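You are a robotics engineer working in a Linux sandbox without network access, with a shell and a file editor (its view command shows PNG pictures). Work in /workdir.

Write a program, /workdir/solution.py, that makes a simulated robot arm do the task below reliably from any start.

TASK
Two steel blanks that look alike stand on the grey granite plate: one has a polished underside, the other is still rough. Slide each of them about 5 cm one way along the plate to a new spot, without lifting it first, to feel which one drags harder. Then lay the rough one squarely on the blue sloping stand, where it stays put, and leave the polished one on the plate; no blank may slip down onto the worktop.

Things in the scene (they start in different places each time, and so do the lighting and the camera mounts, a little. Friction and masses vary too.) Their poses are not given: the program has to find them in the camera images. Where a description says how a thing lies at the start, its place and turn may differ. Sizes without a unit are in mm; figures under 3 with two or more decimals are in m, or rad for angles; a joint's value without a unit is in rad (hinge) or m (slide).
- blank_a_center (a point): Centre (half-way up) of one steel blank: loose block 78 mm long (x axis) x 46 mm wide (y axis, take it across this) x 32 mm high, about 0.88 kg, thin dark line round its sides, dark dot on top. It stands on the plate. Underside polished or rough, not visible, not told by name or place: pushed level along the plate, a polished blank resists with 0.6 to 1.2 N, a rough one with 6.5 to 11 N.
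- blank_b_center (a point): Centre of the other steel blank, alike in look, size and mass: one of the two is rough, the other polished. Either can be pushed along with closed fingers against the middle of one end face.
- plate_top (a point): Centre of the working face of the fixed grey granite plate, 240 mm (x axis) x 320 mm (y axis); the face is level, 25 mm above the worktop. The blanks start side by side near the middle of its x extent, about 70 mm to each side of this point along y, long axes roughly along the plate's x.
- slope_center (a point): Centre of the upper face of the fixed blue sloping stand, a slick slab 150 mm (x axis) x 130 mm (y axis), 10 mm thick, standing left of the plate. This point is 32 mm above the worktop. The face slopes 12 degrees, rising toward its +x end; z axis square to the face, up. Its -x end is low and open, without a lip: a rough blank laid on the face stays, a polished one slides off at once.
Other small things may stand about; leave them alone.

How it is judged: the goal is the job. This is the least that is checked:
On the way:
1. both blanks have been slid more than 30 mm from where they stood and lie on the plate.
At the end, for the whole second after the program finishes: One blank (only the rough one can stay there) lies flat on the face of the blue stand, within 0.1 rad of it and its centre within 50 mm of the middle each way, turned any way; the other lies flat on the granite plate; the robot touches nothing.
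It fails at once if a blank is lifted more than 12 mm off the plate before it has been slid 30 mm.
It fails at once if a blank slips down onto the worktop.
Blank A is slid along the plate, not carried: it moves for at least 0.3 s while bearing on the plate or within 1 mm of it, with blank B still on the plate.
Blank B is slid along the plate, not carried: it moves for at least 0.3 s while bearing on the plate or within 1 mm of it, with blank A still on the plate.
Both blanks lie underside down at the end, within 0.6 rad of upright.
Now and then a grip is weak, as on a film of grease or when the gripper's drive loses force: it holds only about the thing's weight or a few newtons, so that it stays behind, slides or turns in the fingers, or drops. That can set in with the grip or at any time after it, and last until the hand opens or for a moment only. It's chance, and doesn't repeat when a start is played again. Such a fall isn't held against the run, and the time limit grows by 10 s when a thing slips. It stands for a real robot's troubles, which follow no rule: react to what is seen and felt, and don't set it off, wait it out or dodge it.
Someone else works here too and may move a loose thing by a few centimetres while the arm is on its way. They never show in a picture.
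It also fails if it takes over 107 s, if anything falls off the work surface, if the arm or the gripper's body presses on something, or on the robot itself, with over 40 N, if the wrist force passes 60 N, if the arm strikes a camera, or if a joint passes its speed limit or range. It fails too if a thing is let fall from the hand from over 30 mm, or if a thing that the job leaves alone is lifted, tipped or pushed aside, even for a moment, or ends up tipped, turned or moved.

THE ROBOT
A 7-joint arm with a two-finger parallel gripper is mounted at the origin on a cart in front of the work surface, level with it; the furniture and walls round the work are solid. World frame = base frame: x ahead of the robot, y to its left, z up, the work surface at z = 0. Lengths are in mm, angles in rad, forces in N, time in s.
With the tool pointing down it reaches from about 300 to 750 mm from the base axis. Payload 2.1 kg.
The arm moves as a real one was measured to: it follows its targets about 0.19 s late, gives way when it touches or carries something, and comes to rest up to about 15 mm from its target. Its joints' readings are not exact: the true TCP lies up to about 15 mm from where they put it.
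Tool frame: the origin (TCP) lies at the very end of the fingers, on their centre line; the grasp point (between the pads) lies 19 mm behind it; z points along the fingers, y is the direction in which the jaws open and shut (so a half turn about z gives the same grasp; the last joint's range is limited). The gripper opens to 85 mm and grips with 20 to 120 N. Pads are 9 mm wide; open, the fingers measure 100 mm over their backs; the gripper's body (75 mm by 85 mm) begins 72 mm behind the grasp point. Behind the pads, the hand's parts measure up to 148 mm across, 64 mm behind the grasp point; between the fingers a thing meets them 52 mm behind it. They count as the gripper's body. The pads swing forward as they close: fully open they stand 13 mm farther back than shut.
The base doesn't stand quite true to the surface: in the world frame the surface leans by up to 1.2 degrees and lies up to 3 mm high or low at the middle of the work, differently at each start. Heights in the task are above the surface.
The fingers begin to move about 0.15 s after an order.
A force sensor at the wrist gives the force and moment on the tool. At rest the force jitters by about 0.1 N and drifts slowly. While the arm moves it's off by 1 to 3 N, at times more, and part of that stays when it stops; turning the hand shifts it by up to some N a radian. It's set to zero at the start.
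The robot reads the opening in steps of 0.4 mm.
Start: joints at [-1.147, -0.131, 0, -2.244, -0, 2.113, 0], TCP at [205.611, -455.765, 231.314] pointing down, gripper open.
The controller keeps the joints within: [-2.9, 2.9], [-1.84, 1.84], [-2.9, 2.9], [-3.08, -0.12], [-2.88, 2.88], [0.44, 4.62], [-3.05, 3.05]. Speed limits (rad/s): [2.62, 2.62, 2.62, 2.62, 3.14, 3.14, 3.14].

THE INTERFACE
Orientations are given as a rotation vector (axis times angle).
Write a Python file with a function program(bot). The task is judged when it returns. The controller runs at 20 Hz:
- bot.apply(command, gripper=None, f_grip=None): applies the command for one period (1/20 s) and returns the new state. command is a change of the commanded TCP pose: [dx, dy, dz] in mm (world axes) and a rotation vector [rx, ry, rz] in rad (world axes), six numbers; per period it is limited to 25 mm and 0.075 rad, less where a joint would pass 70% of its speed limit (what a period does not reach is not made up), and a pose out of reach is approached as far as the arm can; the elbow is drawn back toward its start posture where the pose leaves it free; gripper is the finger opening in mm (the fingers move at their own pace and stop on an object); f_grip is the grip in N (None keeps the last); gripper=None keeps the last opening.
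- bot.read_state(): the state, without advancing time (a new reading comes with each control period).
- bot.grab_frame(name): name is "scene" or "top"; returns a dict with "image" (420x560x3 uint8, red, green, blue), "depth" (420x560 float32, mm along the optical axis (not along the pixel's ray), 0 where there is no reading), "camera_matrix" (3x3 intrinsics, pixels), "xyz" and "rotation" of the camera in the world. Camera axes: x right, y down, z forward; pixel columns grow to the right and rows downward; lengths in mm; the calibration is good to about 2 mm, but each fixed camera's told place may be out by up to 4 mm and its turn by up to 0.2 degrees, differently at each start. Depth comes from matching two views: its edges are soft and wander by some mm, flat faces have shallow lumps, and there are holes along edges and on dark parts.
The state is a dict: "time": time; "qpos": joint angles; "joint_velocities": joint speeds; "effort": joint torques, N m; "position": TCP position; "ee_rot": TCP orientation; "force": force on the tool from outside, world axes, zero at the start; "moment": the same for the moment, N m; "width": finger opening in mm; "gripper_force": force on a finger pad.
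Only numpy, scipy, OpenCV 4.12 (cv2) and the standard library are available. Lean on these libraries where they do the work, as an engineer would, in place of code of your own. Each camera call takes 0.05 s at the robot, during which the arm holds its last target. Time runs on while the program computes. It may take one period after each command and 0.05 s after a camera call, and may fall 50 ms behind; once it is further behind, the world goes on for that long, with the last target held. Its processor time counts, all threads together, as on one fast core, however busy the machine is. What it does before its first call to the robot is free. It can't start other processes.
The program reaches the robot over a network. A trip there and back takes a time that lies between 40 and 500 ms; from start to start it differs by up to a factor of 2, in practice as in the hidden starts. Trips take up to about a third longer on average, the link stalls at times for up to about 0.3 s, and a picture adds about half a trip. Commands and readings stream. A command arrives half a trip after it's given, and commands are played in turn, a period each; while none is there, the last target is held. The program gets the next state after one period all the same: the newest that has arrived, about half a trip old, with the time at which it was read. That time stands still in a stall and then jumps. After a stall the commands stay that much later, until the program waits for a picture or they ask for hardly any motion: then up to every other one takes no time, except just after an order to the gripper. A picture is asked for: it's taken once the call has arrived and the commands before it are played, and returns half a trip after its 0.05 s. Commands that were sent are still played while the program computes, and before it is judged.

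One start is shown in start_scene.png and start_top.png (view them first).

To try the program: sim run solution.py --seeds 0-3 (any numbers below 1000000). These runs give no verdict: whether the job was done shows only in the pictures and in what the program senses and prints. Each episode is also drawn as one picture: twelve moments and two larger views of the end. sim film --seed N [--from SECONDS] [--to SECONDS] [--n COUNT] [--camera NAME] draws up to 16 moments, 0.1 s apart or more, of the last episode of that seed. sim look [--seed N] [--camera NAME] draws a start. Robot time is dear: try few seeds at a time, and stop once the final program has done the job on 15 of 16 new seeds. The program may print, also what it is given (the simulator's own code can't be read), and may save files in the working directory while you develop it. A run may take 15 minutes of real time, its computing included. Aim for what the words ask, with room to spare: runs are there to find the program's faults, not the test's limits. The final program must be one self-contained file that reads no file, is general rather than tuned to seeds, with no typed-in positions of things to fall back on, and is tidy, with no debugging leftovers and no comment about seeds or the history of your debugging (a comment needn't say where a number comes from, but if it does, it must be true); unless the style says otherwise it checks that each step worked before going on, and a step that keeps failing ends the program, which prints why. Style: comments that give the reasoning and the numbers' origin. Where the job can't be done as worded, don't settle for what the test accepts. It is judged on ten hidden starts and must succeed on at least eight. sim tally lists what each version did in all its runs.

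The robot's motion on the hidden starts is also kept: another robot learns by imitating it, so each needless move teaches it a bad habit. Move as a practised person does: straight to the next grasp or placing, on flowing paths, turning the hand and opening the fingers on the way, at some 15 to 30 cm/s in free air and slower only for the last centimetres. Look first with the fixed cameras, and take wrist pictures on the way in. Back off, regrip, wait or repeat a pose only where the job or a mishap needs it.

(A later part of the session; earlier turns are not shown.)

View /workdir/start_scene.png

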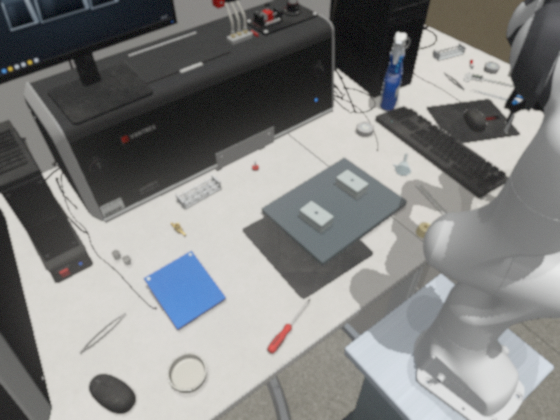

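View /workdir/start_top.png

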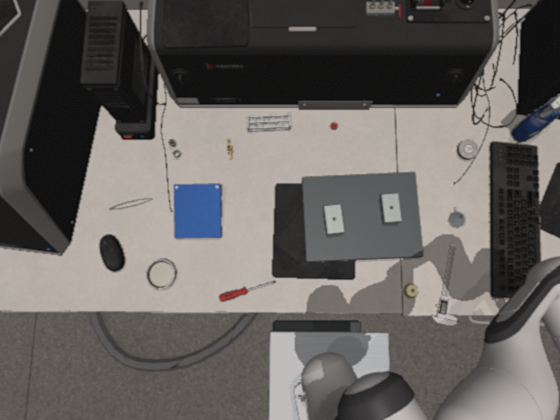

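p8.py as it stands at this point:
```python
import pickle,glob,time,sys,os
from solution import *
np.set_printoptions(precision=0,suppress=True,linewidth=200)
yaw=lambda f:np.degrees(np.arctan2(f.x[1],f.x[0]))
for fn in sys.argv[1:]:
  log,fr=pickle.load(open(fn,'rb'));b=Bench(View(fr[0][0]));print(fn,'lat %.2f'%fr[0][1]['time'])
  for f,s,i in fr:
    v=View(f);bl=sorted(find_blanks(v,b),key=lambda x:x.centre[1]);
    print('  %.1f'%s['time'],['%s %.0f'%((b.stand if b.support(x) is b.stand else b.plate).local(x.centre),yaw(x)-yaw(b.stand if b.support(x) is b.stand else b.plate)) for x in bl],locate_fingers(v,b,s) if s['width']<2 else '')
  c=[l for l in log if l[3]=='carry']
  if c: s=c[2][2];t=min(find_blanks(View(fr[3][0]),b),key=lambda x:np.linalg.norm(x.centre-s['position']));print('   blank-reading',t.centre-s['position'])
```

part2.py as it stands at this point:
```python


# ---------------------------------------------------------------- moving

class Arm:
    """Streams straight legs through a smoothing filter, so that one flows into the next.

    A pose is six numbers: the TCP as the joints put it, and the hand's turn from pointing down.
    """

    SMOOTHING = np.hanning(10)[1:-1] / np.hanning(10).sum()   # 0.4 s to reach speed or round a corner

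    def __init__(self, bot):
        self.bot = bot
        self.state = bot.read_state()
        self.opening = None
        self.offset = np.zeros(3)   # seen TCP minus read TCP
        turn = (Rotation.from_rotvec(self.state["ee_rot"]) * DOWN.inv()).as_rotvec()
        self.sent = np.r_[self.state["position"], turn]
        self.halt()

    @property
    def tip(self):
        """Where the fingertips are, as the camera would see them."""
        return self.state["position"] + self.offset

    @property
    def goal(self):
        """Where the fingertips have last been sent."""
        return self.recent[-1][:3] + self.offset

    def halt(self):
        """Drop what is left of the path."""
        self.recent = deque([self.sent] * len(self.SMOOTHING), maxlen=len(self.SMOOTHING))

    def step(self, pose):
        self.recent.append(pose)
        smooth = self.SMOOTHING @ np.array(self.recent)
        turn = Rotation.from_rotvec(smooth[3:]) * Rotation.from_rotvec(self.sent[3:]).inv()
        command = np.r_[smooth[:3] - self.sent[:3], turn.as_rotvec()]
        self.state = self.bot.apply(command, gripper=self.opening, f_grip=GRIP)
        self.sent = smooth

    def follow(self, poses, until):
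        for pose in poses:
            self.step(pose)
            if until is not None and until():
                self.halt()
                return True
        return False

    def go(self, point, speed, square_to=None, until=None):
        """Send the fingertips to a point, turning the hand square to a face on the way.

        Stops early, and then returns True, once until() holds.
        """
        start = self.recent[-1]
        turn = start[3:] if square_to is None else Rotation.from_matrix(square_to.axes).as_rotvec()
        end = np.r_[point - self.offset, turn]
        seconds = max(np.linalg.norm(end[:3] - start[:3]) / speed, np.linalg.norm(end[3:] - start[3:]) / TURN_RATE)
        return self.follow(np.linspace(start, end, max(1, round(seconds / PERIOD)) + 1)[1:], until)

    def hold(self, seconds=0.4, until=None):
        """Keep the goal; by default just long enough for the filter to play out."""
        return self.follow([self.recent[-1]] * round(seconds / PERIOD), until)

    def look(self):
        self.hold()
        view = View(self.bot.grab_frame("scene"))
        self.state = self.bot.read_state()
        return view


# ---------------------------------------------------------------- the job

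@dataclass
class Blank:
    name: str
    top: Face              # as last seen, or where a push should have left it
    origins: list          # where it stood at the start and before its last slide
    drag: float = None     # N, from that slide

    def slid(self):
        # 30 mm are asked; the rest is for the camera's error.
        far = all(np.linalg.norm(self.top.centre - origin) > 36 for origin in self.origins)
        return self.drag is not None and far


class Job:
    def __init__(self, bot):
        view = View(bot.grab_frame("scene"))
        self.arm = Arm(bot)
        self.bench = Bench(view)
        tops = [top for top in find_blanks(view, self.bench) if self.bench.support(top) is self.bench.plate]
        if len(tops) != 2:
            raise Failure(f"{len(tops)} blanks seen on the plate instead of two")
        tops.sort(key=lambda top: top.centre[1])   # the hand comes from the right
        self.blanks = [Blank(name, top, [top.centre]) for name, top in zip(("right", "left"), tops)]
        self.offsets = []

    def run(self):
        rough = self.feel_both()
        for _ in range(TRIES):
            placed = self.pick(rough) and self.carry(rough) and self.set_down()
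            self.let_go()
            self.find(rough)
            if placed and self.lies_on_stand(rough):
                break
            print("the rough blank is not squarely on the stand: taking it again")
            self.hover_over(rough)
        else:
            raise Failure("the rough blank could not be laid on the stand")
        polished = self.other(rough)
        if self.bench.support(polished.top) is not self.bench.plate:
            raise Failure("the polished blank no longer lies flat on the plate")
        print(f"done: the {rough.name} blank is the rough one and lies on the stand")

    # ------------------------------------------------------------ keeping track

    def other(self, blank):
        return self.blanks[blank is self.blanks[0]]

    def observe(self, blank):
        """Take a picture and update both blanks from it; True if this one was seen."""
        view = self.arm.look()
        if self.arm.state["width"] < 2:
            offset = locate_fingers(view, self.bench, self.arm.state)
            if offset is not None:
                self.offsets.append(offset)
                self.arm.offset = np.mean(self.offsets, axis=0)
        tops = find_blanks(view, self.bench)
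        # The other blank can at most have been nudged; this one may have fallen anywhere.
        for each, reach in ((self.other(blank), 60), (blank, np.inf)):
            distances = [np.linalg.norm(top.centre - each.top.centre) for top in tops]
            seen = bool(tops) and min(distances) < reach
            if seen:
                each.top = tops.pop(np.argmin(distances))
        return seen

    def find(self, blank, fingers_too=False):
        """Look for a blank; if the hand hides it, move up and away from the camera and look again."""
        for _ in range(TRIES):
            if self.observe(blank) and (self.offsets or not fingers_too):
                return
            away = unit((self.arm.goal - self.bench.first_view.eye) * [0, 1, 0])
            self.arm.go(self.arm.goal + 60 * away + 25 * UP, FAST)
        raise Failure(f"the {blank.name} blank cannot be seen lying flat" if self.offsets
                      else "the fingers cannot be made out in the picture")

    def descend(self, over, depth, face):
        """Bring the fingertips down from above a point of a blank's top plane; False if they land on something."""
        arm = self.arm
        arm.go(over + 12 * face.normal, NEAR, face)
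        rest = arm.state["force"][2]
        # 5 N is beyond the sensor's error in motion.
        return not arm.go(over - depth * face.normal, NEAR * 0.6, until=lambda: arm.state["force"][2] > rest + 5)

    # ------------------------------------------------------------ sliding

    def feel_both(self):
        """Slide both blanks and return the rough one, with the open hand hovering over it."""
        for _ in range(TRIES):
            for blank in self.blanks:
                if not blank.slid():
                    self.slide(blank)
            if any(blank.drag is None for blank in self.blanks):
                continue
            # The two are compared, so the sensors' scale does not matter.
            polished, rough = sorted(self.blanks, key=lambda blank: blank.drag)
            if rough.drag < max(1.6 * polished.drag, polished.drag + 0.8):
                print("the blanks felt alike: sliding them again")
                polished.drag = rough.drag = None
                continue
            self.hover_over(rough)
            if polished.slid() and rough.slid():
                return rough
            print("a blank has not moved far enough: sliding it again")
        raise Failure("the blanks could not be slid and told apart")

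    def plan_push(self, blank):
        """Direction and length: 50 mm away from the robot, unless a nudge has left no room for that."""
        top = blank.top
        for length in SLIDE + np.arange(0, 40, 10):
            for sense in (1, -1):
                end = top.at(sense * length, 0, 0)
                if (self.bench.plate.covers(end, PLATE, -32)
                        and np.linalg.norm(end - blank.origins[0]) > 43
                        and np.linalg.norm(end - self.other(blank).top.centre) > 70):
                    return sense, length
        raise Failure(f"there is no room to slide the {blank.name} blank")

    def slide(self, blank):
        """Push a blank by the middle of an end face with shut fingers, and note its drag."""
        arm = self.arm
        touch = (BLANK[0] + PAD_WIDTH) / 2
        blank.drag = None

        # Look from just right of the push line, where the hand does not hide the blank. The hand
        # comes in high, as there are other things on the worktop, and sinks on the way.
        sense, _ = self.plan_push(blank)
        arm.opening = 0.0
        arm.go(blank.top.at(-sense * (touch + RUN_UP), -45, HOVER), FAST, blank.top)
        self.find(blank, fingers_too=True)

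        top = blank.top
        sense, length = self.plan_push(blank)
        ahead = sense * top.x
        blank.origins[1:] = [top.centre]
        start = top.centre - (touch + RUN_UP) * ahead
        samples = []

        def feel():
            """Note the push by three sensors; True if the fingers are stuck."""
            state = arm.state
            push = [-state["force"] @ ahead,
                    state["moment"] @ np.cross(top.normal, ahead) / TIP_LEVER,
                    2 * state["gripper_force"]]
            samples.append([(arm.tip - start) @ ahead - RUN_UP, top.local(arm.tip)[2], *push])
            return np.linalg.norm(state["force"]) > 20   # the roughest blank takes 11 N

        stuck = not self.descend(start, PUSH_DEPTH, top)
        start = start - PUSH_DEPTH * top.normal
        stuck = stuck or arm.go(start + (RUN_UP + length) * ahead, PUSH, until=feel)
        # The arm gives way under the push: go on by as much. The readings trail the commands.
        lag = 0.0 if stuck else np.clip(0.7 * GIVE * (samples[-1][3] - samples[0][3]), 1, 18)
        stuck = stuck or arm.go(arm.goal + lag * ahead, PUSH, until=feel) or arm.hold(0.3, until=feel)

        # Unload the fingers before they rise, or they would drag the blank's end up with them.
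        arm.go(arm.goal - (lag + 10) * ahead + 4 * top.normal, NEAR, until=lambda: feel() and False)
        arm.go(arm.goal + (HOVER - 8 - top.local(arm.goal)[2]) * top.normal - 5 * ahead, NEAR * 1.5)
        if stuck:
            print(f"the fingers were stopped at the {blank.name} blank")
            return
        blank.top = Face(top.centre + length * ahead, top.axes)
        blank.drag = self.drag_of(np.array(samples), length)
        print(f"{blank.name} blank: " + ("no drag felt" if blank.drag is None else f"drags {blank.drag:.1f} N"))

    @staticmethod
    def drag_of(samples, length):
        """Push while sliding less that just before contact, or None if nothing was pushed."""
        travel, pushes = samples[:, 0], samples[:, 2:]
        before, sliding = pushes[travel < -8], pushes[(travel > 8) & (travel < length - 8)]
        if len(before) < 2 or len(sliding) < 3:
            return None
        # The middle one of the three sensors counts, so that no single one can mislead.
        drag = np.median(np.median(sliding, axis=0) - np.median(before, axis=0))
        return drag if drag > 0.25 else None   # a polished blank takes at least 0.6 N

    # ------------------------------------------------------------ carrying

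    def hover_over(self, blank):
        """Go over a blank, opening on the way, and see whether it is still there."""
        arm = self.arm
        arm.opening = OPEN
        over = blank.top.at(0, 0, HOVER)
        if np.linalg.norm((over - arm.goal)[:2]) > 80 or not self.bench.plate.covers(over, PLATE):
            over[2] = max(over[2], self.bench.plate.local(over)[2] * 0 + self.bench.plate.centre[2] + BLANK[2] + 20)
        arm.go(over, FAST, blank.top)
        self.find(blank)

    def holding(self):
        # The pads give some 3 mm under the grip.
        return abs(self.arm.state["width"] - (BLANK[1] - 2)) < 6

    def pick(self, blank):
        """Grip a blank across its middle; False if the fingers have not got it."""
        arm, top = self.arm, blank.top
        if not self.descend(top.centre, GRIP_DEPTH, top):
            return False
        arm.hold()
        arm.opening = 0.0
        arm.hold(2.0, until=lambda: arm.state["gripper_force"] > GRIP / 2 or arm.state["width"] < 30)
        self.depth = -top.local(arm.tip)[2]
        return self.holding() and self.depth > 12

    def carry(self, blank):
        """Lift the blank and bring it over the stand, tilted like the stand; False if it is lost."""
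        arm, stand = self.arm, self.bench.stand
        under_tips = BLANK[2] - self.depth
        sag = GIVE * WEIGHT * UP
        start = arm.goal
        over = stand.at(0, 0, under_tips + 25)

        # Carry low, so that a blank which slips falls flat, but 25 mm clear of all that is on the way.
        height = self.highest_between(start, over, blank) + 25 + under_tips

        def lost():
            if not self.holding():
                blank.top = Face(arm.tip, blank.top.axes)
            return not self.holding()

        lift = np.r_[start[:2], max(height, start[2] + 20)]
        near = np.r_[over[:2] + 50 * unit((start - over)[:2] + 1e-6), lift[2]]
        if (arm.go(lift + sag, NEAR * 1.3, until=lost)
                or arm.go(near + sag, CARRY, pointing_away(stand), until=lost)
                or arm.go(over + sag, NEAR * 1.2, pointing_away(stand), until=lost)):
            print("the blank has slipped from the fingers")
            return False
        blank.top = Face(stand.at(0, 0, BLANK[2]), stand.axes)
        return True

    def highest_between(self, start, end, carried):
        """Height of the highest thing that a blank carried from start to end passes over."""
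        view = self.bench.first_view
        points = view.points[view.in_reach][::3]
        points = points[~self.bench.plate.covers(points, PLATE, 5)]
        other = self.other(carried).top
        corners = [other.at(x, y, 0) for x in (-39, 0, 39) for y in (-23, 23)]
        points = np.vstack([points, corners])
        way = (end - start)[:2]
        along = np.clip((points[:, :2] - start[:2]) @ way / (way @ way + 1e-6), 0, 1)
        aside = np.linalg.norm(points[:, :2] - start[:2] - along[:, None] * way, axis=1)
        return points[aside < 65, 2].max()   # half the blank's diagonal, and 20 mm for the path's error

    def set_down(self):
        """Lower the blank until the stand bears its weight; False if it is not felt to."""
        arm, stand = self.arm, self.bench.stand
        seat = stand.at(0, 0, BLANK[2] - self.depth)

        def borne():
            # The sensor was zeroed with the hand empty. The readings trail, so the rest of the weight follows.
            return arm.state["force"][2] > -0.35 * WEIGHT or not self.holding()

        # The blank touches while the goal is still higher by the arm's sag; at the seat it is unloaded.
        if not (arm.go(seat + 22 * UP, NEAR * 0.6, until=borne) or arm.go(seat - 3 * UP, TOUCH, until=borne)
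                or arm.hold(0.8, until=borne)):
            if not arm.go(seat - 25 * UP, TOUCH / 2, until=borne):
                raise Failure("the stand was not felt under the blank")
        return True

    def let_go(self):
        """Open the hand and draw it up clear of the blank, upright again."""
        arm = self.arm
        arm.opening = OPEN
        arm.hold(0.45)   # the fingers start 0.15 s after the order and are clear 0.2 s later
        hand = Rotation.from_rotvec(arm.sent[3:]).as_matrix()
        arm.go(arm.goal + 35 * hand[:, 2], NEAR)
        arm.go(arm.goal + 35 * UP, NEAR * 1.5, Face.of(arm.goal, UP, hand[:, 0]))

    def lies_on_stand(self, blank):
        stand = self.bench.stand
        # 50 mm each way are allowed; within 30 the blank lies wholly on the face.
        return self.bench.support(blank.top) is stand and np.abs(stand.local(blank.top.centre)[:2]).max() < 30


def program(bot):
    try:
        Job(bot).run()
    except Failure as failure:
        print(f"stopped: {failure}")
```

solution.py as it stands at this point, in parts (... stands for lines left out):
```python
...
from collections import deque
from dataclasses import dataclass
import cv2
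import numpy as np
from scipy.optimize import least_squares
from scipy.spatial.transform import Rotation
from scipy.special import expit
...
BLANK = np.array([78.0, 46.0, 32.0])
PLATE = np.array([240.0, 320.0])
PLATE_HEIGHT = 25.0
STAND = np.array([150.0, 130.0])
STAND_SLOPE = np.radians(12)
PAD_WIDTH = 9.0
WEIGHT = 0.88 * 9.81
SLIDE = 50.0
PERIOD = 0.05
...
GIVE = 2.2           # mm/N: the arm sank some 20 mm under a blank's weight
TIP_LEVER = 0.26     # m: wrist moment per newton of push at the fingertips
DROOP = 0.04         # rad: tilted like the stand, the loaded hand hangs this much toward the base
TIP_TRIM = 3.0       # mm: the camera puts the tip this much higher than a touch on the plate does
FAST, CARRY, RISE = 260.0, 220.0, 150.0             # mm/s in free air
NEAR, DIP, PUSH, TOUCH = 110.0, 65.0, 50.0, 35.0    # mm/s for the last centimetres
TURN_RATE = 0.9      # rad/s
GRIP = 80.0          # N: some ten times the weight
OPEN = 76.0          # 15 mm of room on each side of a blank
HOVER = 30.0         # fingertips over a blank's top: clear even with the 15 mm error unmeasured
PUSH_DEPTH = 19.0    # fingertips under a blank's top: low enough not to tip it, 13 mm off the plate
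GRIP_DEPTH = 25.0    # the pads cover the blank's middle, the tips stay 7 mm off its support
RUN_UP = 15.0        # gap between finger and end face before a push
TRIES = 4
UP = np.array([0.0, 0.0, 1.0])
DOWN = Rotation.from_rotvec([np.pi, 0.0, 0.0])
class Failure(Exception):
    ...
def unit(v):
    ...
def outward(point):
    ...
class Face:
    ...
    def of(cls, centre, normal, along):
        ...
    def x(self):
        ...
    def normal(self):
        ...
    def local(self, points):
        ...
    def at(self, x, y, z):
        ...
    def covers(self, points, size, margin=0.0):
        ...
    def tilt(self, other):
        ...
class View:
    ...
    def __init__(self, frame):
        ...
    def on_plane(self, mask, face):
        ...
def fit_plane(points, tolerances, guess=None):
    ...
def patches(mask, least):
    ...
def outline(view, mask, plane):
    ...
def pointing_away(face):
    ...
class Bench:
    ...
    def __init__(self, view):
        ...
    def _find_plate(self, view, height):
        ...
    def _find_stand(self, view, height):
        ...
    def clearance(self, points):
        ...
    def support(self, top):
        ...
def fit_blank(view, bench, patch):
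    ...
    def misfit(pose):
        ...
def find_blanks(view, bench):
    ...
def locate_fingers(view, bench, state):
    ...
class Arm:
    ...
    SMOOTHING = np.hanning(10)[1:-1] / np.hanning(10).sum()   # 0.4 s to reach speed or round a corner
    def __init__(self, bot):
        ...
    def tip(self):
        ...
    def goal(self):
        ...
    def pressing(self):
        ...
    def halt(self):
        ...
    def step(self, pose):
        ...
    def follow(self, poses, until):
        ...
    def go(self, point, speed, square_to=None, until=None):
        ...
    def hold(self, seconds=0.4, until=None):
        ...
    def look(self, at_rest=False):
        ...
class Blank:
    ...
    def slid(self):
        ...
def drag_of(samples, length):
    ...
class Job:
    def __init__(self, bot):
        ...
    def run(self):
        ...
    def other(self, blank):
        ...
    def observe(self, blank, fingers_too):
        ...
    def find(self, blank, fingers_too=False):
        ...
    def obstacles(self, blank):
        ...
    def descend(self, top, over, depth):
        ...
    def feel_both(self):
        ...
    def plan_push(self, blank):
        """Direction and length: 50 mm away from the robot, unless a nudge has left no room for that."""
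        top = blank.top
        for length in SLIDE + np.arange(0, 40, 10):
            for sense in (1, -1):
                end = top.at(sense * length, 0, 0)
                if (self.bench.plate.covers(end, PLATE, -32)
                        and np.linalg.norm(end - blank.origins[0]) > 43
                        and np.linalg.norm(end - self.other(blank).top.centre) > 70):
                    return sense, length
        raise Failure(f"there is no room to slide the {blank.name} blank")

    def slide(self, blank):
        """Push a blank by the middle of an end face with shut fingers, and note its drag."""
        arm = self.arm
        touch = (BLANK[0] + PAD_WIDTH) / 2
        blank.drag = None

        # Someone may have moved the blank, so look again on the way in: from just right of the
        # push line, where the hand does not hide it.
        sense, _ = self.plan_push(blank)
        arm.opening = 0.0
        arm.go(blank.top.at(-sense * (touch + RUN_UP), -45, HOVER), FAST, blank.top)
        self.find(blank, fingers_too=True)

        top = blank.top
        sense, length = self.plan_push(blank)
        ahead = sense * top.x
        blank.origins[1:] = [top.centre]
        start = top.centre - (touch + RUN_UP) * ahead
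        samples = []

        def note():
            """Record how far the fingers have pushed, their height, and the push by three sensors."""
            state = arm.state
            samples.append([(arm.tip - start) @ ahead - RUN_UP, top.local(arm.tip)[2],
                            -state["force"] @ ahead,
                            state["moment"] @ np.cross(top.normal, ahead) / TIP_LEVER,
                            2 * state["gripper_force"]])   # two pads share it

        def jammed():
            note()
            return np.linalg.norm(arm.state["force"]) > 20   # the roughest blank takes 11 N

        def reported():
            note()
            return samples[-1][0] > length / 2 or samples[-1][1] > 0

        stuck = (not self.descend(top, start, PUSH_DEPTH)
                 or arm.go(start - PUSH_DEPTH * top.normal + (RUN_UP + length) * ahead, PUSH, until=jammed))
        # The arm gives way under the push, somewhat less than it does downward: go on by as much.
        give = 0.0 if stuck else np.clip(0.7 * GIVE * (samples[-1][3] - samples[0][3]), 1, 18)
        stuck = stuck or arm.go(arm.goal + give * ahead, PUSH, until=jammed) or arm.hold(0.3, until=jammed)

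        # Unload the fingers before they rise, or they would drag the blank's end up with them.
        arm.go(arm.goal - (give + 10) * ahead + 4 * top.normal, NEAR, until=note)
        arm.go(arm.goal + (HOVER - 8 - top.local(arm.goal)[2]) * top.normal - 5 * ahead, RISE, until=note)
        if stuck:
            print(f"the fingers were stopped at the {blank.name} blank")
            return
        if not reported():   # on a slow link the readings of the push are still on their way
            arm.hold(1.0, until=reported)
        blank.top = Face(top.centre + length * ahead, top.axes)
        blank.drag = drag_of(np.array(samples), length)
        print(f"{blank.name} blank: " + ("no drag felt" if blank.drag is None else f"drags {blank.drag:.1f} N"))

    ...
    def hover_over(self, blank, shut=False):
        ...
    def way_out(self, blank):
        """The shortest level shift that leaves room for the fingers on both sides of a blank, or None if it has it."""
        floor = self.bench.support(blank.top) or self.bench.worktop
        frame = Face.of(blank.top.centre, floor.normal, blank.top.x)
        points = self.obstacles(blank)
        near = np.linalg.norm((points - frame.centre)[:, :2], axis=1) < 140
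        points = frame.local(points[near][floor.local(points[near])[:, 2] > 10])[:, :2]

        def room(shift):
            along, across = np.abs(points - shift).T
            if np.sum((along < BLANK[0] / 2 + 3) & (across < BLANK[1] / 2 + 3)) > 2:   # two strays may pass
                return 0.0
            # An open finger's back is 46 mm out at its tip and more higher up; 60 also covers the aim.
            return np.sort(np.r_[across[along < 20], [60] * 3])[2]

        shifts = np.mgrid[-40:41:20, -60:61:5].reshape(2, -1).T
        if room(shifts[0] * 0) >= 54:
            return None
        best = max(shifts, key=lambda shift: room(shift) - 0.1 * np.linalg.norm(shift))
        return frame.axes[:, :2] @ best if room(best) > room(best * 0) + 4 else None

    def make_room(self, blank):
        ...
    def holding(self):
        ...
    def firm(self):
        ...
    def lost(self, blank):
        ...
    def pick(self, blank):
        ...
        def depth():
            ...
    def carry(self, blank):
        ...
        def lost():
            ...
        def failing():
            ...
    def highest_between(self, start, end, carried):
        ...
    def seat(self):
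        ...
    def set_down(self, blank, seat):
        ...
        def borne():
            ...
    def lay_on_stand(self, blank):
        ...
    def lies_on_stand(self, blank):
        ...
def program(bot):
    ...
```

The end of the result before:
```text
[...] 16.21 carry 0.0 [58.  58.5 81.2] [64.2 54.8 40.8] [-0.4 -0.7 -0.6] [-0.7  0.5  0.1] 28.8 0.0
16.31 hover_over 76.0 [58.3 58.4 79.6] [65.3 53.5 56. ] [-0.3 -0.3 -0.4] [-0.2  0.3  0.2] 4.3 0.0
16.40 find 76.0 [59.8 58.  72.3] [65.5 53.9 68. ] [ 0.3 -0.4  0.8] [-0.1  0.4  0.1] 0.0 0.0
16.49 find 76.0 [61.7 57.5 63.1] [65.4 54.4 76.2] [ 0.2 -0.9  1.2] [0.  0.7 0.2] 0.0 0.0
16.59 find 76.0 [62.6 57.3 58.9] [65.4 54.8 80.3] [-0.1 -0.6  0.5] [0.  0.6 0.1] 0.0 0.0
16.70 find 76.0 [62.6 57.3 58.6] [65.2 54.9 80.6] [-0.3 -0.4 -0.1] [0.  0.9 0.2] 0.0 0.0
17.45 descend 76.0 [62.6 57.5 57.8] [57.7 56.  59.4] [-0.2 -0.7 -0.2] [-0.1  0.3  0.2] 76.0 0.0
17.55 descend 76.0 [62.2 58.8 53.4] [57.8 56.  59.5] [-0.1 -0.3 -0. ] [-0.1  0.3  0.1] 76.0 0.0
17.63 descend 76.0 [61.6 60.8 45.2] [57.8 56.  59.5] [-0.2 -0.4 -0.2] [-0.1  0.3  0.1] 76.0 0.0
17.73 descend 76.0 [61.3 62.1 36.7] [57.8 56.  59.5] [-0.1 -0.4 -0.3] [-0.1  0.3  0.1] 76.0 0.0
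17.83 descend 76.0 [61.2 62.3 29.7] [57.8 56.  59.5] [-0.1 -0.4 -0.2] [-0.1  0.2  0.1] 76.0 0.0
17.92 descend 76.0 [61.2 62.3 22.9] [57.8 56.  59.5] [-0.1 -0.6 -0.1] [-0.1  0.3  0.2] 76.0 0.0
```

```bash
cd /workdir; python3 - <<'E'
s=open('solution.py').read()
def rep(a,b):
    global s
    assert s.count(a)==1,a
    s=s.replace(a,b)
rep('np.arange(0, 40, 10)','np.arange(0, 70, 10)')
rep('unless a nudge has left no room for that."""','unless there is no room for that."""')
rep('''                end = top.at(sense * length, 0, 0)
''','''                # It must end well on the plate, well over 30 mm from its first place, and clear of the other.
                end = top.at(sense * length, 0, 0)
''')
rep('''        # The arm gives way under the push, somewhat less than it does downward: go on by as much.
        give = 0.0 if stuck else np.clip(0.7 * GIVE * (samples[-1][3] - samples[0][3]), 1, 18)
''','''        # The arm gives way under the push: go on by as much.
        give = 0.0 if stuck else GIVE * np.clip(samples[-1][3] - samples[0][3], 0, 11)
''')
rep('''        if room(shifts[0] * 0) >= 54:
            return None
        best = max(shifts, key=lambda shift: room(shift) - 0.1 * np.linalg.norm(shift))
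        return frame.axes[:, :2] @ best if room(best) > room(best * 0) + 4 else None
''','''        if floor is self.bench.plate:   # never toward its edge
            shifts = [shift for shift in shifts if floor.covers(frame.at(*shift, 0), PLATE, -35)]
        best = max(shifts, key=lambda shift: room(shift) - 0.1 * np.linalg.norm(shift), default=(0, 0))
        return frame.axes[:, :2] @ best if room(best) > present + 4 else None
''')
rep('''        shifts = np.mgrid[-40''','''        present = room((0, 0))
        if present >= 54:
            return None
        shifts = np.mgrid[-40''')
open('solution.py','w').write(s)
E
cat > nudge.py <<'E'

_init=Job.__init__
def init(self,bot):
    _init(self,bot)
    for b,d in zip(self.blanks,([32,5,0],[-15,28,0])):
        b.top=Face(b.top.at(*d),b.top.axes);b.origins=[b.top.centre]
Job.__init__=init
E
cat > alike.py <<'E'

_d=drag_of;_n=[0]
def drag_of(s,l):
    _n[0]+=1
    return 1.0 if _n[0]<3 else _d(s,l)
E
rm data/r*; cat solution.py devtail.py nudge.py > devn.py; cat solution.py devtail.py alike.py > deva.py; (sim run devn.py --seeds 40-41; sim run deva.py --seeds 42-42) | grep -v drawn; python3 p8.py data/r*; cat solution.py
```

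```text
seed 40: ran (23.76 s, 0.32 s of it while the program computed)
  peaks (forces smoothed over 0.04 s; joint_speed as a share of its limit): {'wrist_N': 13.14, 'joint_speed': 0.34}
  printed:
    right blank: drags 2.9 N
    left blank: drags 0.8 N
    done: the right blank is the rough one; it lies (-4, -10) mm from the stand's middle
    data/r54059.pkl
seed 41: ran (24.25 s, 0.18 s of it while the program computed)
  peaks (forces smoothed over 0.04 s; joint_speed as a share of its limit): {'wrist_N': 13.69, 'joint_speed': 0.42}
  printed:
    right blank: drags 3.0 N
    left blank: drags 0.9 N
    done: the right blank is the rough one; it lies (-5, -11) mm from the stand's middle
    data/r53863.pkl
2 run
seed 42: ran (32.59 s, 0.33 s of it while the program computed)
  peaks (forces smoothed over 0.04 s; joint_speed as a share of its limit): {'wrist_N': 10.82, 'joint_speed': 0.44}
  printed:
    right blank: drags 1.0 N
    left blank: drags 1.0 N
    the blanks felt alike: sliding them again
    right blank: drags 0.9 N
    left blank: drags 3.6 N
    done: the left blank is the rough one; it lies (-1, -15) mm from the stand's middle
    data/r54182.pkl
1 run
data/r53863.pkl lat 0.44
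  0.4 ['[ -8. -68.  31.] 8', '[12. 67. 31.] 2'] 
  4.0 ['[ -7. -69.  30.] 8', '[12. 67. 32.] 4'] [-9.  9.  5.]
  9.3 ['[-60. -75.  31.] 3', '[11. 66. 31.] 3'] [-11.   5.   7.]
  14.1 ['[-59. -75.  31.] 2', '[63. 72. 32.] 5'] 
  22.7 ['[64. 71. 31.] 6', '[ -5. -11.  32.] 2'] 
   blank-reading [-10.   8.  29.]
data/r54059.pkl lat 0.44
  0.4 ['[  4. -68.  33.] -7', '[ 5. 77. 31.] -2'] 
  3.7 ['[  4. -67.  32.] -8', '[ 3. 78. 32.] -3'] [-4. 14.  4.]
  9.2 ['[-46. -63.  32.] -6', '[ 5. 77. 31.] -3'] [-6. 13.  2.]
  13.8 ['[-45. -65.  32.] -8', '[57. 74. 31.] -5'] 
  22.2 ['[ -4. -10.  32.] -1'] 
   blank-reading [-5. 14. 26.]
data/r54182.pkl lat 0.29
  0.3 ['[-16. -69.  31.] 11', '[-17.  79.  30.] 12'] 
  3.1 ['[-16. -71.  31.] 11', '[-18.  79.  31.] 10'] None
  4.6 ['[-16. -70.  31.] 10', '[-16.  79.  31.] 11'] [-4. 16. 10.]
  9.7 ['[-17.  80.  30.] 12'] [-7. 13.  9.]
  14.8 ['[ 36. -60.  31.] 10', '[34. 92. 32.] 11'] [-4. 14. 10.]
  19.5 ['[34. 92. 32.] 11'] [-5. 15.  6.]
  23.8 ['[ 88. -54.  31.] 12', '[86. 98. 31.] 13'] 
  31.1 ['[ 88. -54.  32.] 10', '[ -1. -15.  31.] -3'] 
   blank-reading [-104.  -16.   29.]
"""Slide two steel blanks to feel which is rough, and lay that one on the blue stand.

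Everything is measured with the "scene" camera, the fingers included: it looks in under the
hand (the arm hides the work from the top camera), and its mounting error cancels when hand
and blank are seen in the same picture. Units are mm, rad, N and s.
"""
from collections import deque
from dataclasses import dataclass

import cv2
import numpy as np
from scipy.optimize import least_squares
from scipy.spatial.transform import Rotation
from scipy.special import expit

# Sizes from the task description.
BLANK = np.array([78.0, 46.0, 32.0])
PLATE = np.array([240.0, 320.0])
PLATE_HEIGHT = 25.0
STAND = np.array([150.0, 130.0])
STAND_SLOPE = np.radians(12)
PAD_WIDTH = 9.0
WEIGHT = 0.88 * 9.81
SLIDE = 50.0
PERIOD = 0.05

# Measured on the robot.
GIVE = 2.2           # mm/N: the arm sank some 20 mm under a blank's weight
TIP_LEVER = 0.26     # m: wrist moment per newton of push at the fingertips
DROOP = 0.04         # rad: tilted like the stand, the loaded hand hangs this much toward the base
TIP_TRIM = 3.0       # mm: the camera puts the tip this much higher than a touch on the plate does

FAST, CARRY, RISE = 260.0, 220.0, 150.0             # mm/s in free air
NEAR, DIP, PUSH, TOUCH = 110.0, 65.0, 50.0, 35.0    # mm/s for the last centimetres
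TURN_RATE = 0.9      # rad/s
GRIP = 80.0          # N: some ten times the weight
OPEN = 76.0          # 15 mm of room on each side of a blank
HOVER = 30.0         # fingertips over a blank's top: clear even with the 15 mm error unmeasured
PUSH_DEPTH = 19.0    # fingertips under a blank's top: low enough not to tip it, 13 mm off the plate
GRIP_DEPTH = 25.0    # the pads cover the blank's middle, the tips stay 7 mm off its support
RUN_UP = 15.0        # gap between finger and end face before a push
TRIES = 4

UP = np.array([0.0, 0.0, 1.0])
DOWN = Rotation.from_rotvec([np.pi, 0.0, 0.0])


class Failure(Exception):
    """A step cannot be done; the message says why."""


def unit(v):
    return v / np.linalg.norm(v)


def outward(point):
    """The level direction from the robot's base to a point."""
    return unit(point * [1, 1, 0])


# ---------------------------------------------------------------- seeing

@dataclass
class Face:
    """A flat face: its centre and its axes (columns x, y, and z pointing up out of it)."""
    centre: np.ndarray
    axes: np.ndarray

    @classmethod
    def of(cls, centre, normal, along):
        y = unit(np.cross(normal, along))
        return cls(centre, np.column_stack([np.cross(y, normal), y, normal]))

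    @property
    def x(self):
        return self.axes[:, 0]

    @property
    def normal(self):
        return self.axes[:, 2]

    def local(self, points):
        return (points - self.centre) @ self.axes

    def at(self, x, y, z):
        return self.centre + self.axes @ [x, y, z]

    def covers(self, points, size, margin=0.0):
        return (np.abs(self.local(points)[..., :2]) < size[:2] / 2 + margin).all(-1)

    def tilt(self, other):
        return np.arccos(min(1.0, self.normal @ other.normal))


class View:
    """One picture, with the world point seen at every pixel."""

    def __init__(self, frame):
        depth, k = frame["depth"], frame["camera_matrix"]
        rows, cols = np.indices(depth.shape, dtype=np.float32)
        rays = np.dstack([(cols - k[0, 2]) / k[0, 0], (rows - k[1, 2]) / k[1, 1], np.ones_like(depth)])
        self.eye = np.asarray(frame["xyz"], float)
        self.rays = rays @ Rotation.from_rotvec(frame["rotation"]).as_matrix().T
        self.points = self.eye + self.rays * depth[..., None]
        self.depth, self.image, self.valid = depth, frame["image"], depth > 0
        # The work lies where the downward tool reaches (300 to 750 mm), give or take a plate's corner.
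        reach = np.hypot(self.points[..., 0], self.points[..., 1])
        self.in_reach = self.valid & (reach > 270) & (reach < 800) & (self.points[..., 0] > 150)

    def on_plane(self, mask, face):
        """Where the masked pixels' rays meet a face's plane: free of the depth's noise."""
        rays = self.rays[mask]
        return self.eye + rays * ((face.centre - self.eye) @ face.normal / (rays @ face.normal))[:, None]


def fit_plane(points, tolerances, guess=None):
    """Plane through the points, dropping those beyond each of the shrinking tolerances in turn."""
    face = guess
    for tolerance in tolerances:
        near = points if face is None else points[np.abs(face.local(points)[:, 2]) < tolerance]
        if len(near) < 20:
            return None
        centre = near.mean(0)
        slope = np.linalg.lstsq(near[:, :2] - centre[:2], near[:, 2] - centre[2], rcond=None)[0]
        face = Face.of(centre, unit(np.r_[-slope, 1.0]), [1.0, 0.0, 0.0])
    return face


def patches(mask, least):
    """Masks of the connected patches with at least that many pixels, largest first."""
    mask = cv2.morphologyEx(mask.astype(np.uint8), cv2.MORPH_CLOSE, np.ones((3, 3), np.uint8))
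    mask = cv2.morphologyEx(mask, cv2.MORPH_OPEN, np.ones((3, 3), np.uint8))
    _, labels, stats, _ = cv2.connectedComponentsWithStats(mask, connectivity=4)
    areas = stats[1:, cv2.CC_STAT_AREA]
    return [labels == i + 1 for i in np.argsort(-areas) if areas[i] >= least]


def outline(view, mask, plane):
    """Smallest rectangle round a patch in its plane, x along the longer side, and its size."""
    flat = plane.local(view.on_plane(mask, plane))[:, :2]
    (x, y), size, degrees = cv2.minAreaRect(flat.astype(np.float32))
    angle = np.radians(degrees + (90 if size[0] < size[1] else 0))
    face = Face.of(plane.at(x, y, 0), plane.normal, plane.axes @ [np.cos(angle), np.sin(angle), 0])
    return face, np.sort(size)[::-1]


def pointing_away(face):
    """The same face, turned half round if need be so that its x points away from the robot."""
    return Face.of(face.centre, face.normal, face.x * np.copysign(1, face.x @ outward(face.centre)))


class Bench:
    """The fixed things: worktop, plate and stand."""

    def __init__(self, view):
        # Lean and offset of the worktop plus the camera's error stay within about 20 mm of z = 0.
        level = Face(np.zeros(3), np.eye(3))
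        self.worktop = fit_plane(view.points[view.in_reach][::5], (18, 10, 7, 5, 5), level)
        if self.worktop is None:
            raise Failure("the worktop is not in view")
        self.first_view = view
        height = self.worktop.local(view.points)[..., 2]
        self.plate = self._find_plate(view, height)
        self.stand = self._find_stand(view, height)

    def _find_plate(self, view, height):
        for patch in patches(view.in_reach & (np.abs(height - PLATE_HEIGHT) < 7), 2000):
            plane = fit_plane(view.points[patch & view.valid], (np.inf, 5))
            face, size = outline(view, patch, plane)
            if np.abs(size - PLATE[::-1]).max() < 35:
                return pointing_away(Face.of(face.centre, face.normal, face.axes[:, 1]))
        raise Failure("the granite plate is not in view")

    def _find_stand(self, view, height):
        hue, saturation, _ = cv2.split(cv2.cvtColor(view.image, cv2.COLOR_RGB2HSV))
        blue = (hue > 95) & (hue < 125) & (saturation > 80)
        # The face's ends are 16 and 48 mm high: 32 -/+ 75 sin(12 degrees).
        for patch in patches(view.in_reach & blue & (height > 8) & (height < 60), 1000):
            plane = fit_plane(view.points[patch & view.valid], (np.inf, 6, 4))
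            face, size = outline(view, patch, plane)
            if np.abs(size - STAND).max() < 25 and abs(face.tilt(self.worktop) - STAND_SLOPE) < 0.07:
                return Face.of(face.centre, face.normal, face.x * np.sign(face.x @ self.worktop.normal))
        raise Failure("the blue stand is not in view")

    def clearance(self, points):
        """Height of points over whichever of worktop, plate and stand lies under them."""
        height = self.worktop.local(points)[..., 2]
        for face, size in ((self.plate, PLATE), (self.stand, STAND)):
            height = np.where(face.covers(points, size, 6), face.local(points)[..., 2], height)
        return height

    def support(self, top):
        """The face on which a blank with this top face lies flat, or None."""
        under = self.worktop
        for face, size in ((self.plate, PLATE), (self.stand, STAND)):
            if face.covers(top.centre, size):
                under = face
        flat = abs(under.local(top.centre)[2] - BLANK[2]) < 6 and top.tilt(under) < 0.13
        return under if flat else None


def fit_blank(view, bench, patch):
    """The top face of the blank that a raised patch shows, or None if it is something else."""
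    # The blank's sides are in the patch too, so start from its higher half.
    points = view.points[patch & view.valid]
    plane = fit_plane(points[points[:, 2] > np.median(points[:, 2])], (np.inf,))
    plane = plane and fit_plane(points, (5, 4, 3, 3), plane)
    if plane is None:
        return None
    under = bench.support(plane)
    if under is not None:   # a large face's normal is better known than the blank's own
        plane = Face.of(plane.centre, under.normal, plane.x)

    # A pixel whose ray ends in the plane lies inside the rectangle, one whose ray passes through
    # lies outside, and one that ends above (the hand) tells nothing. So a part may be hidden.
    around = cv2.dilate(patch.astype(np.uint8), np.ones((11, 11), np.uint8)).astype(bool) & view.valid
    rise = plane.local(view.points[around])[:, 2]
    around[around] = rise < 8
    inside = expit((rise[rise < 8] + 6) / 1.5)
    flat = plane.local(view.on_plane(around, plane))[:, :2]
    if inside.sum() < 150:   # a whole top face covers about 450 pixels
        return None

    def misfit(pose):
        c, s = np.cos(pose[2]), np.sin(pose[2])
        edge = BLANK[:2] / 2 - np.abs((flat - pose[:2]) @ [[c, -s], [s, c]])
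        return expit(edge / 2).prod(1) - inside

    middle = np.average(flat, axis=0, weights=inside)
    start = min((np.r_[middle, a] for a in np.arange(8) * np.pi / 8), key=lambda p: np.sum(misfit(p) ** 2))
    fit = least_squares(misfit, start, x_scale=[1, 1, 0.03], max_nfev=20)
    if 2 * fit.cost > 0.2 * inside.sum():
        return None
    x, y, angle = fit.x
    return pointing_away(Face.of(plane.at(x, y, 0), plane.normal, plane.axes @ [np.cos(angle), np.sin(angle), 0]))


def find_blanks(view, bench):
    """Top faces of all blanks in view."""
    height = np.full(view.depth.shape, np.nan)
    height[view.in_reach] = bench.clearance(view.points[view.in_reach])
    # Whatever rises higher than a leaning blank can is the hand or furniture; its soft rim goes too.
    tall = cv2.dilate((height > 62).astype(np.uint8), np.ones((5, 5), np.uint8)).astype(bool)
    # Off the plate, only what was not there at the start can be a blank.
    raised = (height > 18) & ~tall
    raised[raised] = (bench.plate.covers(view.points[raised], PLATE, 10)
                      | (view.depth[raised] < bench.first_view.depth[raised] - 12))
    tops = (fit_blank(view, bench, patch) for patch in patches(raised, 200))
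    return [top for top in tops if top is not None]


def locate_fingers(view, bench, state):
    """Where the shut fingers' tip is seen minus where the joints put it, or None if it is not made out."""
    tcp = state["position"]
    up = -Rotation.from_rotvec(state["ee_rot"]).as_matrix()[:, 2]
    hand = Face.of(tcp, up, view.eye - tcp)   # x toward the camera, y across its view, z up the fingers
    mask = view.in_reach & (np.abs(hand.local(view.points) - [0, 0, 25]) < [45, 45, 50]).all(-1)
    mask[mask] = bench.clearance(view.points[mask]) > BLANK[2] + 8
    mask = next(iter(patches(mask, 60)), None)
    if mask is None:
        return None
    mask &= view.valid
    seen = hand.local(view.points[mask])

    # Depth gives the distance only: on the rims it floats between finger and background. Tip and
    # centre line come from the silhouette, cast onto an upright screen at that distance.
    tip = 0.0
    for _ in range(3):
        shank = (seen[:, 2] > tip + 10) & (seen[:, 2] < tip + 45)
        if shank.sum() < 30:
            return None
        front = np.percentile(seen[shank, 0], 65)
        cast = hand.local(view.on_plane(mask, Face.of(hand.at(front, 0, 0), hand.x, up)))
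        tip = np.sort(cast[:, 2])[1]
    across = cast[(cast[:, 2] < tip + 35), 1].mean()
    # The faces turned to the camera lie half a pad's width in front of the centre line.
    offset = hand.axes @ [front - PAD_WIDTH / 2, across, tip - TIP_TRIM]
    return offset if np.linalg.norm(offset) < 30 else None
< truncated lines 329-499 >
...t be made out in the picture")

    def obstacles(self, blank):
        """Points on all that stands round a blank: the scene at the start, with the other blank where it now is."""
        view, plate = self.bench.first_view, self.bench.plate
        points = view.points[view.in_reach]
        points = points[~plate.covers(points, PLATE) | (plate.local(points)[:, 2] < 5)]
        grid = np.mgrid[-1:1:9j, -1:1:7j, 0:0:1j].reshape(3, -1).T * BLANK / 2
        other = self.other(blank).top
        return np.vstack([points, other.centre + grid @ other.axes.T])

    def descend(self, top, over, depth):
        """Bring the fingertips down past a point level with a blank's top; False if they land on something."""
        arm = self.arm
        arm.go(over + 12 * top.normal, NEAR, top)
        return not arm.go(over - depth * top.normal, DIP, until=arm.pressing)

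    # ------------------------------------------------------------ sliding

    def feel_both(self):
        """Slide both blanks and return the rough one, with the open hand hovering over it."""
        for _ in range(TRIES):
            for blank in self.blanks:
                if not blank.slid():
                    self.slide(blank)
            if any(blank.drag is None for blank in self.blanks):
                continue
            # The two are compared rather than held against a limit: rough blanks were measured at
            # about 3 N, far less than the task states, and polished ones at about 1 N.
            polished, rough = sorted(self.blanks, key=lambda blank: blank.drag)
            if rough.drag < max(1.6 * polished.drag, polished.drag + 0.8):
                print("the blanks felt alike: sliding them again")
                polished.drag = rough.drag = None
                continue
            self.hover_over(rough)
            if polished.slid() and rough.slid():
                return rough
            print("a blank has not moved far enough: sliding it again")
        raise Failure("the blanks could not be slid and told apart")

    def plan_push(self, blank):
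        """Direction and length: 50 mm away from the robot, unless there is no room for that."""
        top = blank.top
        for length in SLIDE + np.arange(0, 70, 10):
            for sense in (1, -1):
                # It must end well on the plate, well over 30 mm from its first place, and clear of the other.
                end = top.at(sense * length, 0, 0)
                if (self.bench.plate.covers(end, PLATE, -32)
                        and np.linalg.norm(end - blank.origins[0]) > 43
                        and np.linalg.norm(end - self.other(blank).top.centre) > 70):
                    return sense, length
        raise Failure(f"there is no room to slide the {blank.name} blank")

    def slide(self, blank):
        """Push a blank by the middle of an end face with shut fingers, and note its drag."""
        arm = self.arm
        touch = (BLANK[0] + PAD_WIDTH) / 2
        blank.drag = None

        # Someone may have moved the blank, so look again on the way in: from just right of the
        # push line, where the hand does not hide it.
        sense, _ = self.plan_push(blank)
        arm.opening = 0.0
        arm.go(blank.top.at(-sense * (touch + RUN_UP), -45, HOVER), FAST, blank.top)
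        self.find(blank, fingers_too=True)

        top = blank.top
        sense, length = self.plan_push(blank)
        ahead = sense * top.x
        blank.origins[1:] = [top.centre]
        start = top.centre - (touch + RUN_UP) * ahead
        samples = []

        def note():
            """Record how far the fingers have pushed, their height, and the push by three sensors."""
            state = arm.state
            samples.append([(arm.tip - start) @ ahead - RUN_UP, top.local(arm.tip)[2],
                            -state["force"] @ ahead,
                            state["moment"] @ np.cross(top.normal, ahead) / TIP_LEVER,
                            2 * state["gripper_force"]])   # two pads share it

        def jammed():
            note()
            return np.linalg.norm(arm.state["force"]) > 20   # the roughest blank takes 11 N

        def reported():
            note()
            return samples[-1][0] > length / 2 or samples[-1][1] > 0

        stuck = (not self.descend(top, start, PUSH_DEPTH)
                 or arm.go(start - PUSH_DEPTH * top.normal + (RUN_UP + length) * ahead, PUSH, until=jammed))
        # The arm gives way under the push: go on by as much.
        give = 0.0 if stuck else GIVE * np.clip(samples[-1][3] - samples[0][3], 0, 11)
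        stuck = stuck or arm.go(arm.goal + give * ahead, PUSH, until=jammed) or arm.hold(0.3, until=jammed)

        # Unload the fingers before they rise, or they would drag the blank's end up with them.
        arm.go(arm.goal - (give + 10) * ahead + 4 * top.normal, NEAR, until=note)
        arm.go(arm.goal + (HOVER - 8 - top.local(arm.goal)[2]) * top.normal - 5 * ahead, RISE, until=note)
        if stuck:
            print(f"the fingers were stopped at the {blank.name} blank")
            return
        if not reported():   # on a slow link the readings of the push are still on their way
            arm.hold(1.0, until=reported)
        blank.top = Face(top.centre + length * ahead, top.axes)
        blank.drag = drag_of(np.array(samples), length)
        print(f"{blank.name} blank: " + ("no drag felt" if blank.drag is None else f"drags {blank.drag:.1f} N"))

    # ------------------------------------------------------------ carrying

    def hover_over(self, blank, shut=False):
        """Go over a blank, opening on the way, and see where it now is."""
        arm = self.arm
        arm.opening = 0.0 if shut else OPEN
        over = blank.top.at(0, 0, HOVER)
        # Over a blank that has fallen to the worktop, stay above the one on the plate.
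        over[2] = max(over[2], self.other(blank).top.centre[2] + 20)
        arm.go(over, FAST, blank.top)
        self.find(blank, fingers_too=shut)

    def way_out(self, blank):
        """The shortest level shift that leaves room for the fingers on both sides of a blank, or None if it has it."""
        floor = self.bench.support(blank.top) or self.bench.worktop
        frame = Face.of(blank.top.centre, floor.normal, blank.top.x)
        points = self.obstacles(blank)
        near = np.linalg.norm((points - frame.centre)[:, :2], axis=1) < 140
        points = frame.local(points[near][floor.local(points[near])[:, 2] > 10])[:, :2]

        def room(shift):
            along, across = np.abs(points - shift).T
            if np.sum((along < BLANK[0] / 2 + 3) & (across < BLANK[1] / 2 + 3)) > 2:   # two strays may pass
                return 0.0
            # An open finger's back is 46 mm out at its tip and more higher up; 60 also covers the aim.
            return np.sort(np.r_[across[along < 20], [60] * 3])[2]

        present = room((0, 0))
        if present >= 54:
            return None
        shifts = np.mgrid[-40:41:20, -60:61:5].reshape(2, -1).T
        if floor is self.bench.plate:   # never toward its edge
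            shifts = [shift for shift in shifts if floor.covers(frame.at(*shift, 0), PLATE, -35)]
        best = max(shifts, key=lambda shift: room(shift) - 0.1 * np.linalg.norm(shift), default=(0, 0))
        return frame.axes[:, :2] @ best if room(best) > present + 4 else None

    def make_room(self, blank):
        """Draw a blank that has fallen against something into the open, with shut fingertips on its top."""
        arm = self.arm
        for _ in range(2):
            shift = self.way_out(blank)
            if shift is None:
                return
            print("there is no room for the fingers: drawing the blank aside")
            top = blank.top
            arm.opening = 0.0
            arm.go(top.at(0, 0, 12), DIP, top)
            arm.hold()
            # The pads grip better than the underside does; the arm's give makes this a press of some 15 N.
            press = top.at(0, 0, -24)
            arm.go(press, TOUCH)
            arm.hold()
            # The blank follows only once the goal leads it by about 45 mm, and it goes some 10 mm
            # farther while the readings are on their way.
            way, length, origin = unit(shift), np.linalg.norm(shift), arm.tip
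            arm.go(press + 30 * way, DIP)
            arm.go(press + shift + 70 * way, TOUCH / 2, until=lambda: (arm.tip - origin) @ way > max(4, length - 10))
            arm.hold()
            # Take up the lead before rising, or the fingers would flick the blank.
            blank.top = Face(top.centre + shift, top.axes)
            arm.go(press + shift, NEAR)
            arm.go(blank.top.at(0, 0, 10), NEAR)
            self.hover_over(blank, shut=True)

    def holding(self):
        # The pads give some 3 mm under the grip.
        return abs(self.arm.state["width"] - (BLANK[1] - 3)) < 6

    def firm(self):
        # A sound grip reads a little over what was ordered; a slipping one read 75 % of it or less.
        return self.arm.state["gripper_force"] > 0.85 * GRIP

    def lost(self, blank):
        """True once the blank is out of the fingers; until then, note where it would fall."""
        tip = self.arm.tip
        if self.holding():
            blank.top = Face(tip - (self.bench.clearance(tip) - BLANK[2]) * UP, blank.top.axes)
        return not self.holding()

    def pick(self, blank):
        """Grip a blank across its middle; False if the fingers have not got it firmly."""
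        arm, top = self.arm, blank.top

        def depth():
            return -top.local(arm.tip)[2]

        if arm.opening != OPEN:
            arm.opening = OPEN
            arm.hold()
        # Close only when the readings show the fingers down beside the blank.
        if self.descend(top, top.centre, GRIP_DEPTH):
            arm.hold(until=arm.pressing)
            arm.hold(1.0, until=lambda: arm.pressing() or depth() > 10)
        if depth() <= 10:
            print("the fingers have landed on something")
            return False
        arm.opening = 0.0
        arm.hold(1.6, until=lambda: self.firm() or arm.state["width"] < 30)
        self.depth = depth()
        if self.holding() and self.firm():
            return True
        print("the fingers have no good hold")
        arm.opening = OPEN
        arm.hold()
        return False

    def carry(self, blank):
        """Lift the blank and bring it over the stand, tilted like the stand; False if the grip fails."""
        arm, stand = self.arm, self.bench.stand
        under_tips = BLANK[2] - self.depth
        sag = GIVE * WEIGHT * UP
        start = arm.tip
        over = self.seat() + 25 * stand.normal
        tilted = pointing_away(Face.of(over, unit(stand.normal - DROOP * outward(over)), stand.x))

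        # Carry low, so that a blank which slips falls flat, but 25 mm clear of all that is on the way.
        lift = np.r_[start[:2], max(self.highest_between(start, over, blank) + 25 + under_tips, start[2] + 25)]
        near = lift + (over - lift) * [1, 1, 0] * (1 - 50 / max(50, np.linalg.norm((over - lift)[:2])))

        def lost():
            return self.lost(blank)

        def failing():
            # A weak grip is worth turning back for only while the blank has hardly left its place.
            return lost() or (not self.firm() and np.linalg.norm((arm.goal - start)[:2]) < 100)

        if not (arm.go(lift + sag, RISE, until=failing)
                or arm.go(near + sag, CARRY, tilted, until=failing)
                or arm.go(over + sag, RISE, tilted, until=lost)):
            return True
        if self.holding() and not (arm.go(lift + sag, NEAR, blank.top, until=lost) or arm.hold(0.8, until=lost)):
            print("the grip is weak: putting the blank back")
            self.set_down(blank, start)
        else:
            print("the blank has slipped from the fingers")
        return False

    def highest_between(self, start, end, carried):
        """Height of the highest thing that a blank carried from start to end passes over."""
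        points = self.obstacles(carried)
        way = (end - start)[:2]
        along = np.clip((points[:, :2] - start[:2]) @ way / (way @ way + 1e-6), 0, 1)
        aside = np.linalg.norm(points[:, :2] - start[:2] - along[:, None] * way, axis=1)
        return points[aside < 65, 2].max()   # half the blank's diagonal, and 20 mm for the path's error

    def seat(self):
        """Where to send the fingertips for the blank to lie in the middle of the stand."""
        stand = self.bench.stand
        # The droop swings them toward the base, so aim outward along the face by as much.
        x, y, _ = DROOP * TIP_LEVER * 1000 * outward(stand.centre) @ stand.axes
        return stand.at(x, y, BLANK[2] - self.depth)

    def set_down(self, blank, seat):
        """Lower the blank until its weight is taken from the hand, and let go; False if it slips out first."""
        arm = self.arm
        loads = deque(maxlen=3)

        def borne():
            # The sensor was zeroed with the hand empty. The readings trail, so the rest of the
            # weight has gone too by the time the arm stops.
            loads.append(-arm.state["force"][2])
            low = arm.tip[2] < seat[2] + 25
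            return self.lost(blank) or (low and len(loads) == 3 and max(loads) < 0.4 * WEIGHT)

        # The blank touches while the goal is still higher by the arm's sag; at the seat it is unloaded.
        if not (arm.go(seat + (GIVE * WEIGHT + 3) * UP, DIP, until=borne)
                or arm.go(seat, TOUCH, until=borne)
                or arm.hold(1.0, until=borne)
                or arm.go(seat - 25 * UP, TOUCH / 2, until=borne)):
            raise Failure("nothing was felt under the blank")
        if not self.holding():
            print("the blank has slipped from the fingers")
            return False
        arm.opening = OPEN
        arm.hold(0.45)   # the fingers start 0.15 s after the order and are clear 0.2 s later
        return True

    def lay_on_stand(self, blank):
        """Set the blank down, draw the hand up clear of it, and see where it lies; False if it slips out."""
        arm, stand = self.arm, pointing_away(self.bench.stand)
        if not self.set_down(blank, self.seat()):
            return False
        blank.top = Face(stand.at(0, 0, BLANK[2]), stand.axes)
        arm.go(arm.goal + 35 * stand.normal, NEAR)
        # Upright, the wrist does not hide the blank from the camera.
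        arm.go(arm.goal + 35 * UP, RISE, Face.of(arm.goal, UP, stand.x))
        self.find(blank)
        return True

    def lies_on_stand(self, blank):
        stand = self.bench.stand
        # 50 mm each way are allowed; within 35 a blank lying square is wholly on the face.
        return self.bench.support(blank.top) is stand and np.abs(stand.local(blank.top.centre)[:2]).max() < 35


def program(bot):
    try:
        Job(bot).run()
    except Failure as failure:
        print(f"stopped: {failure}")
```

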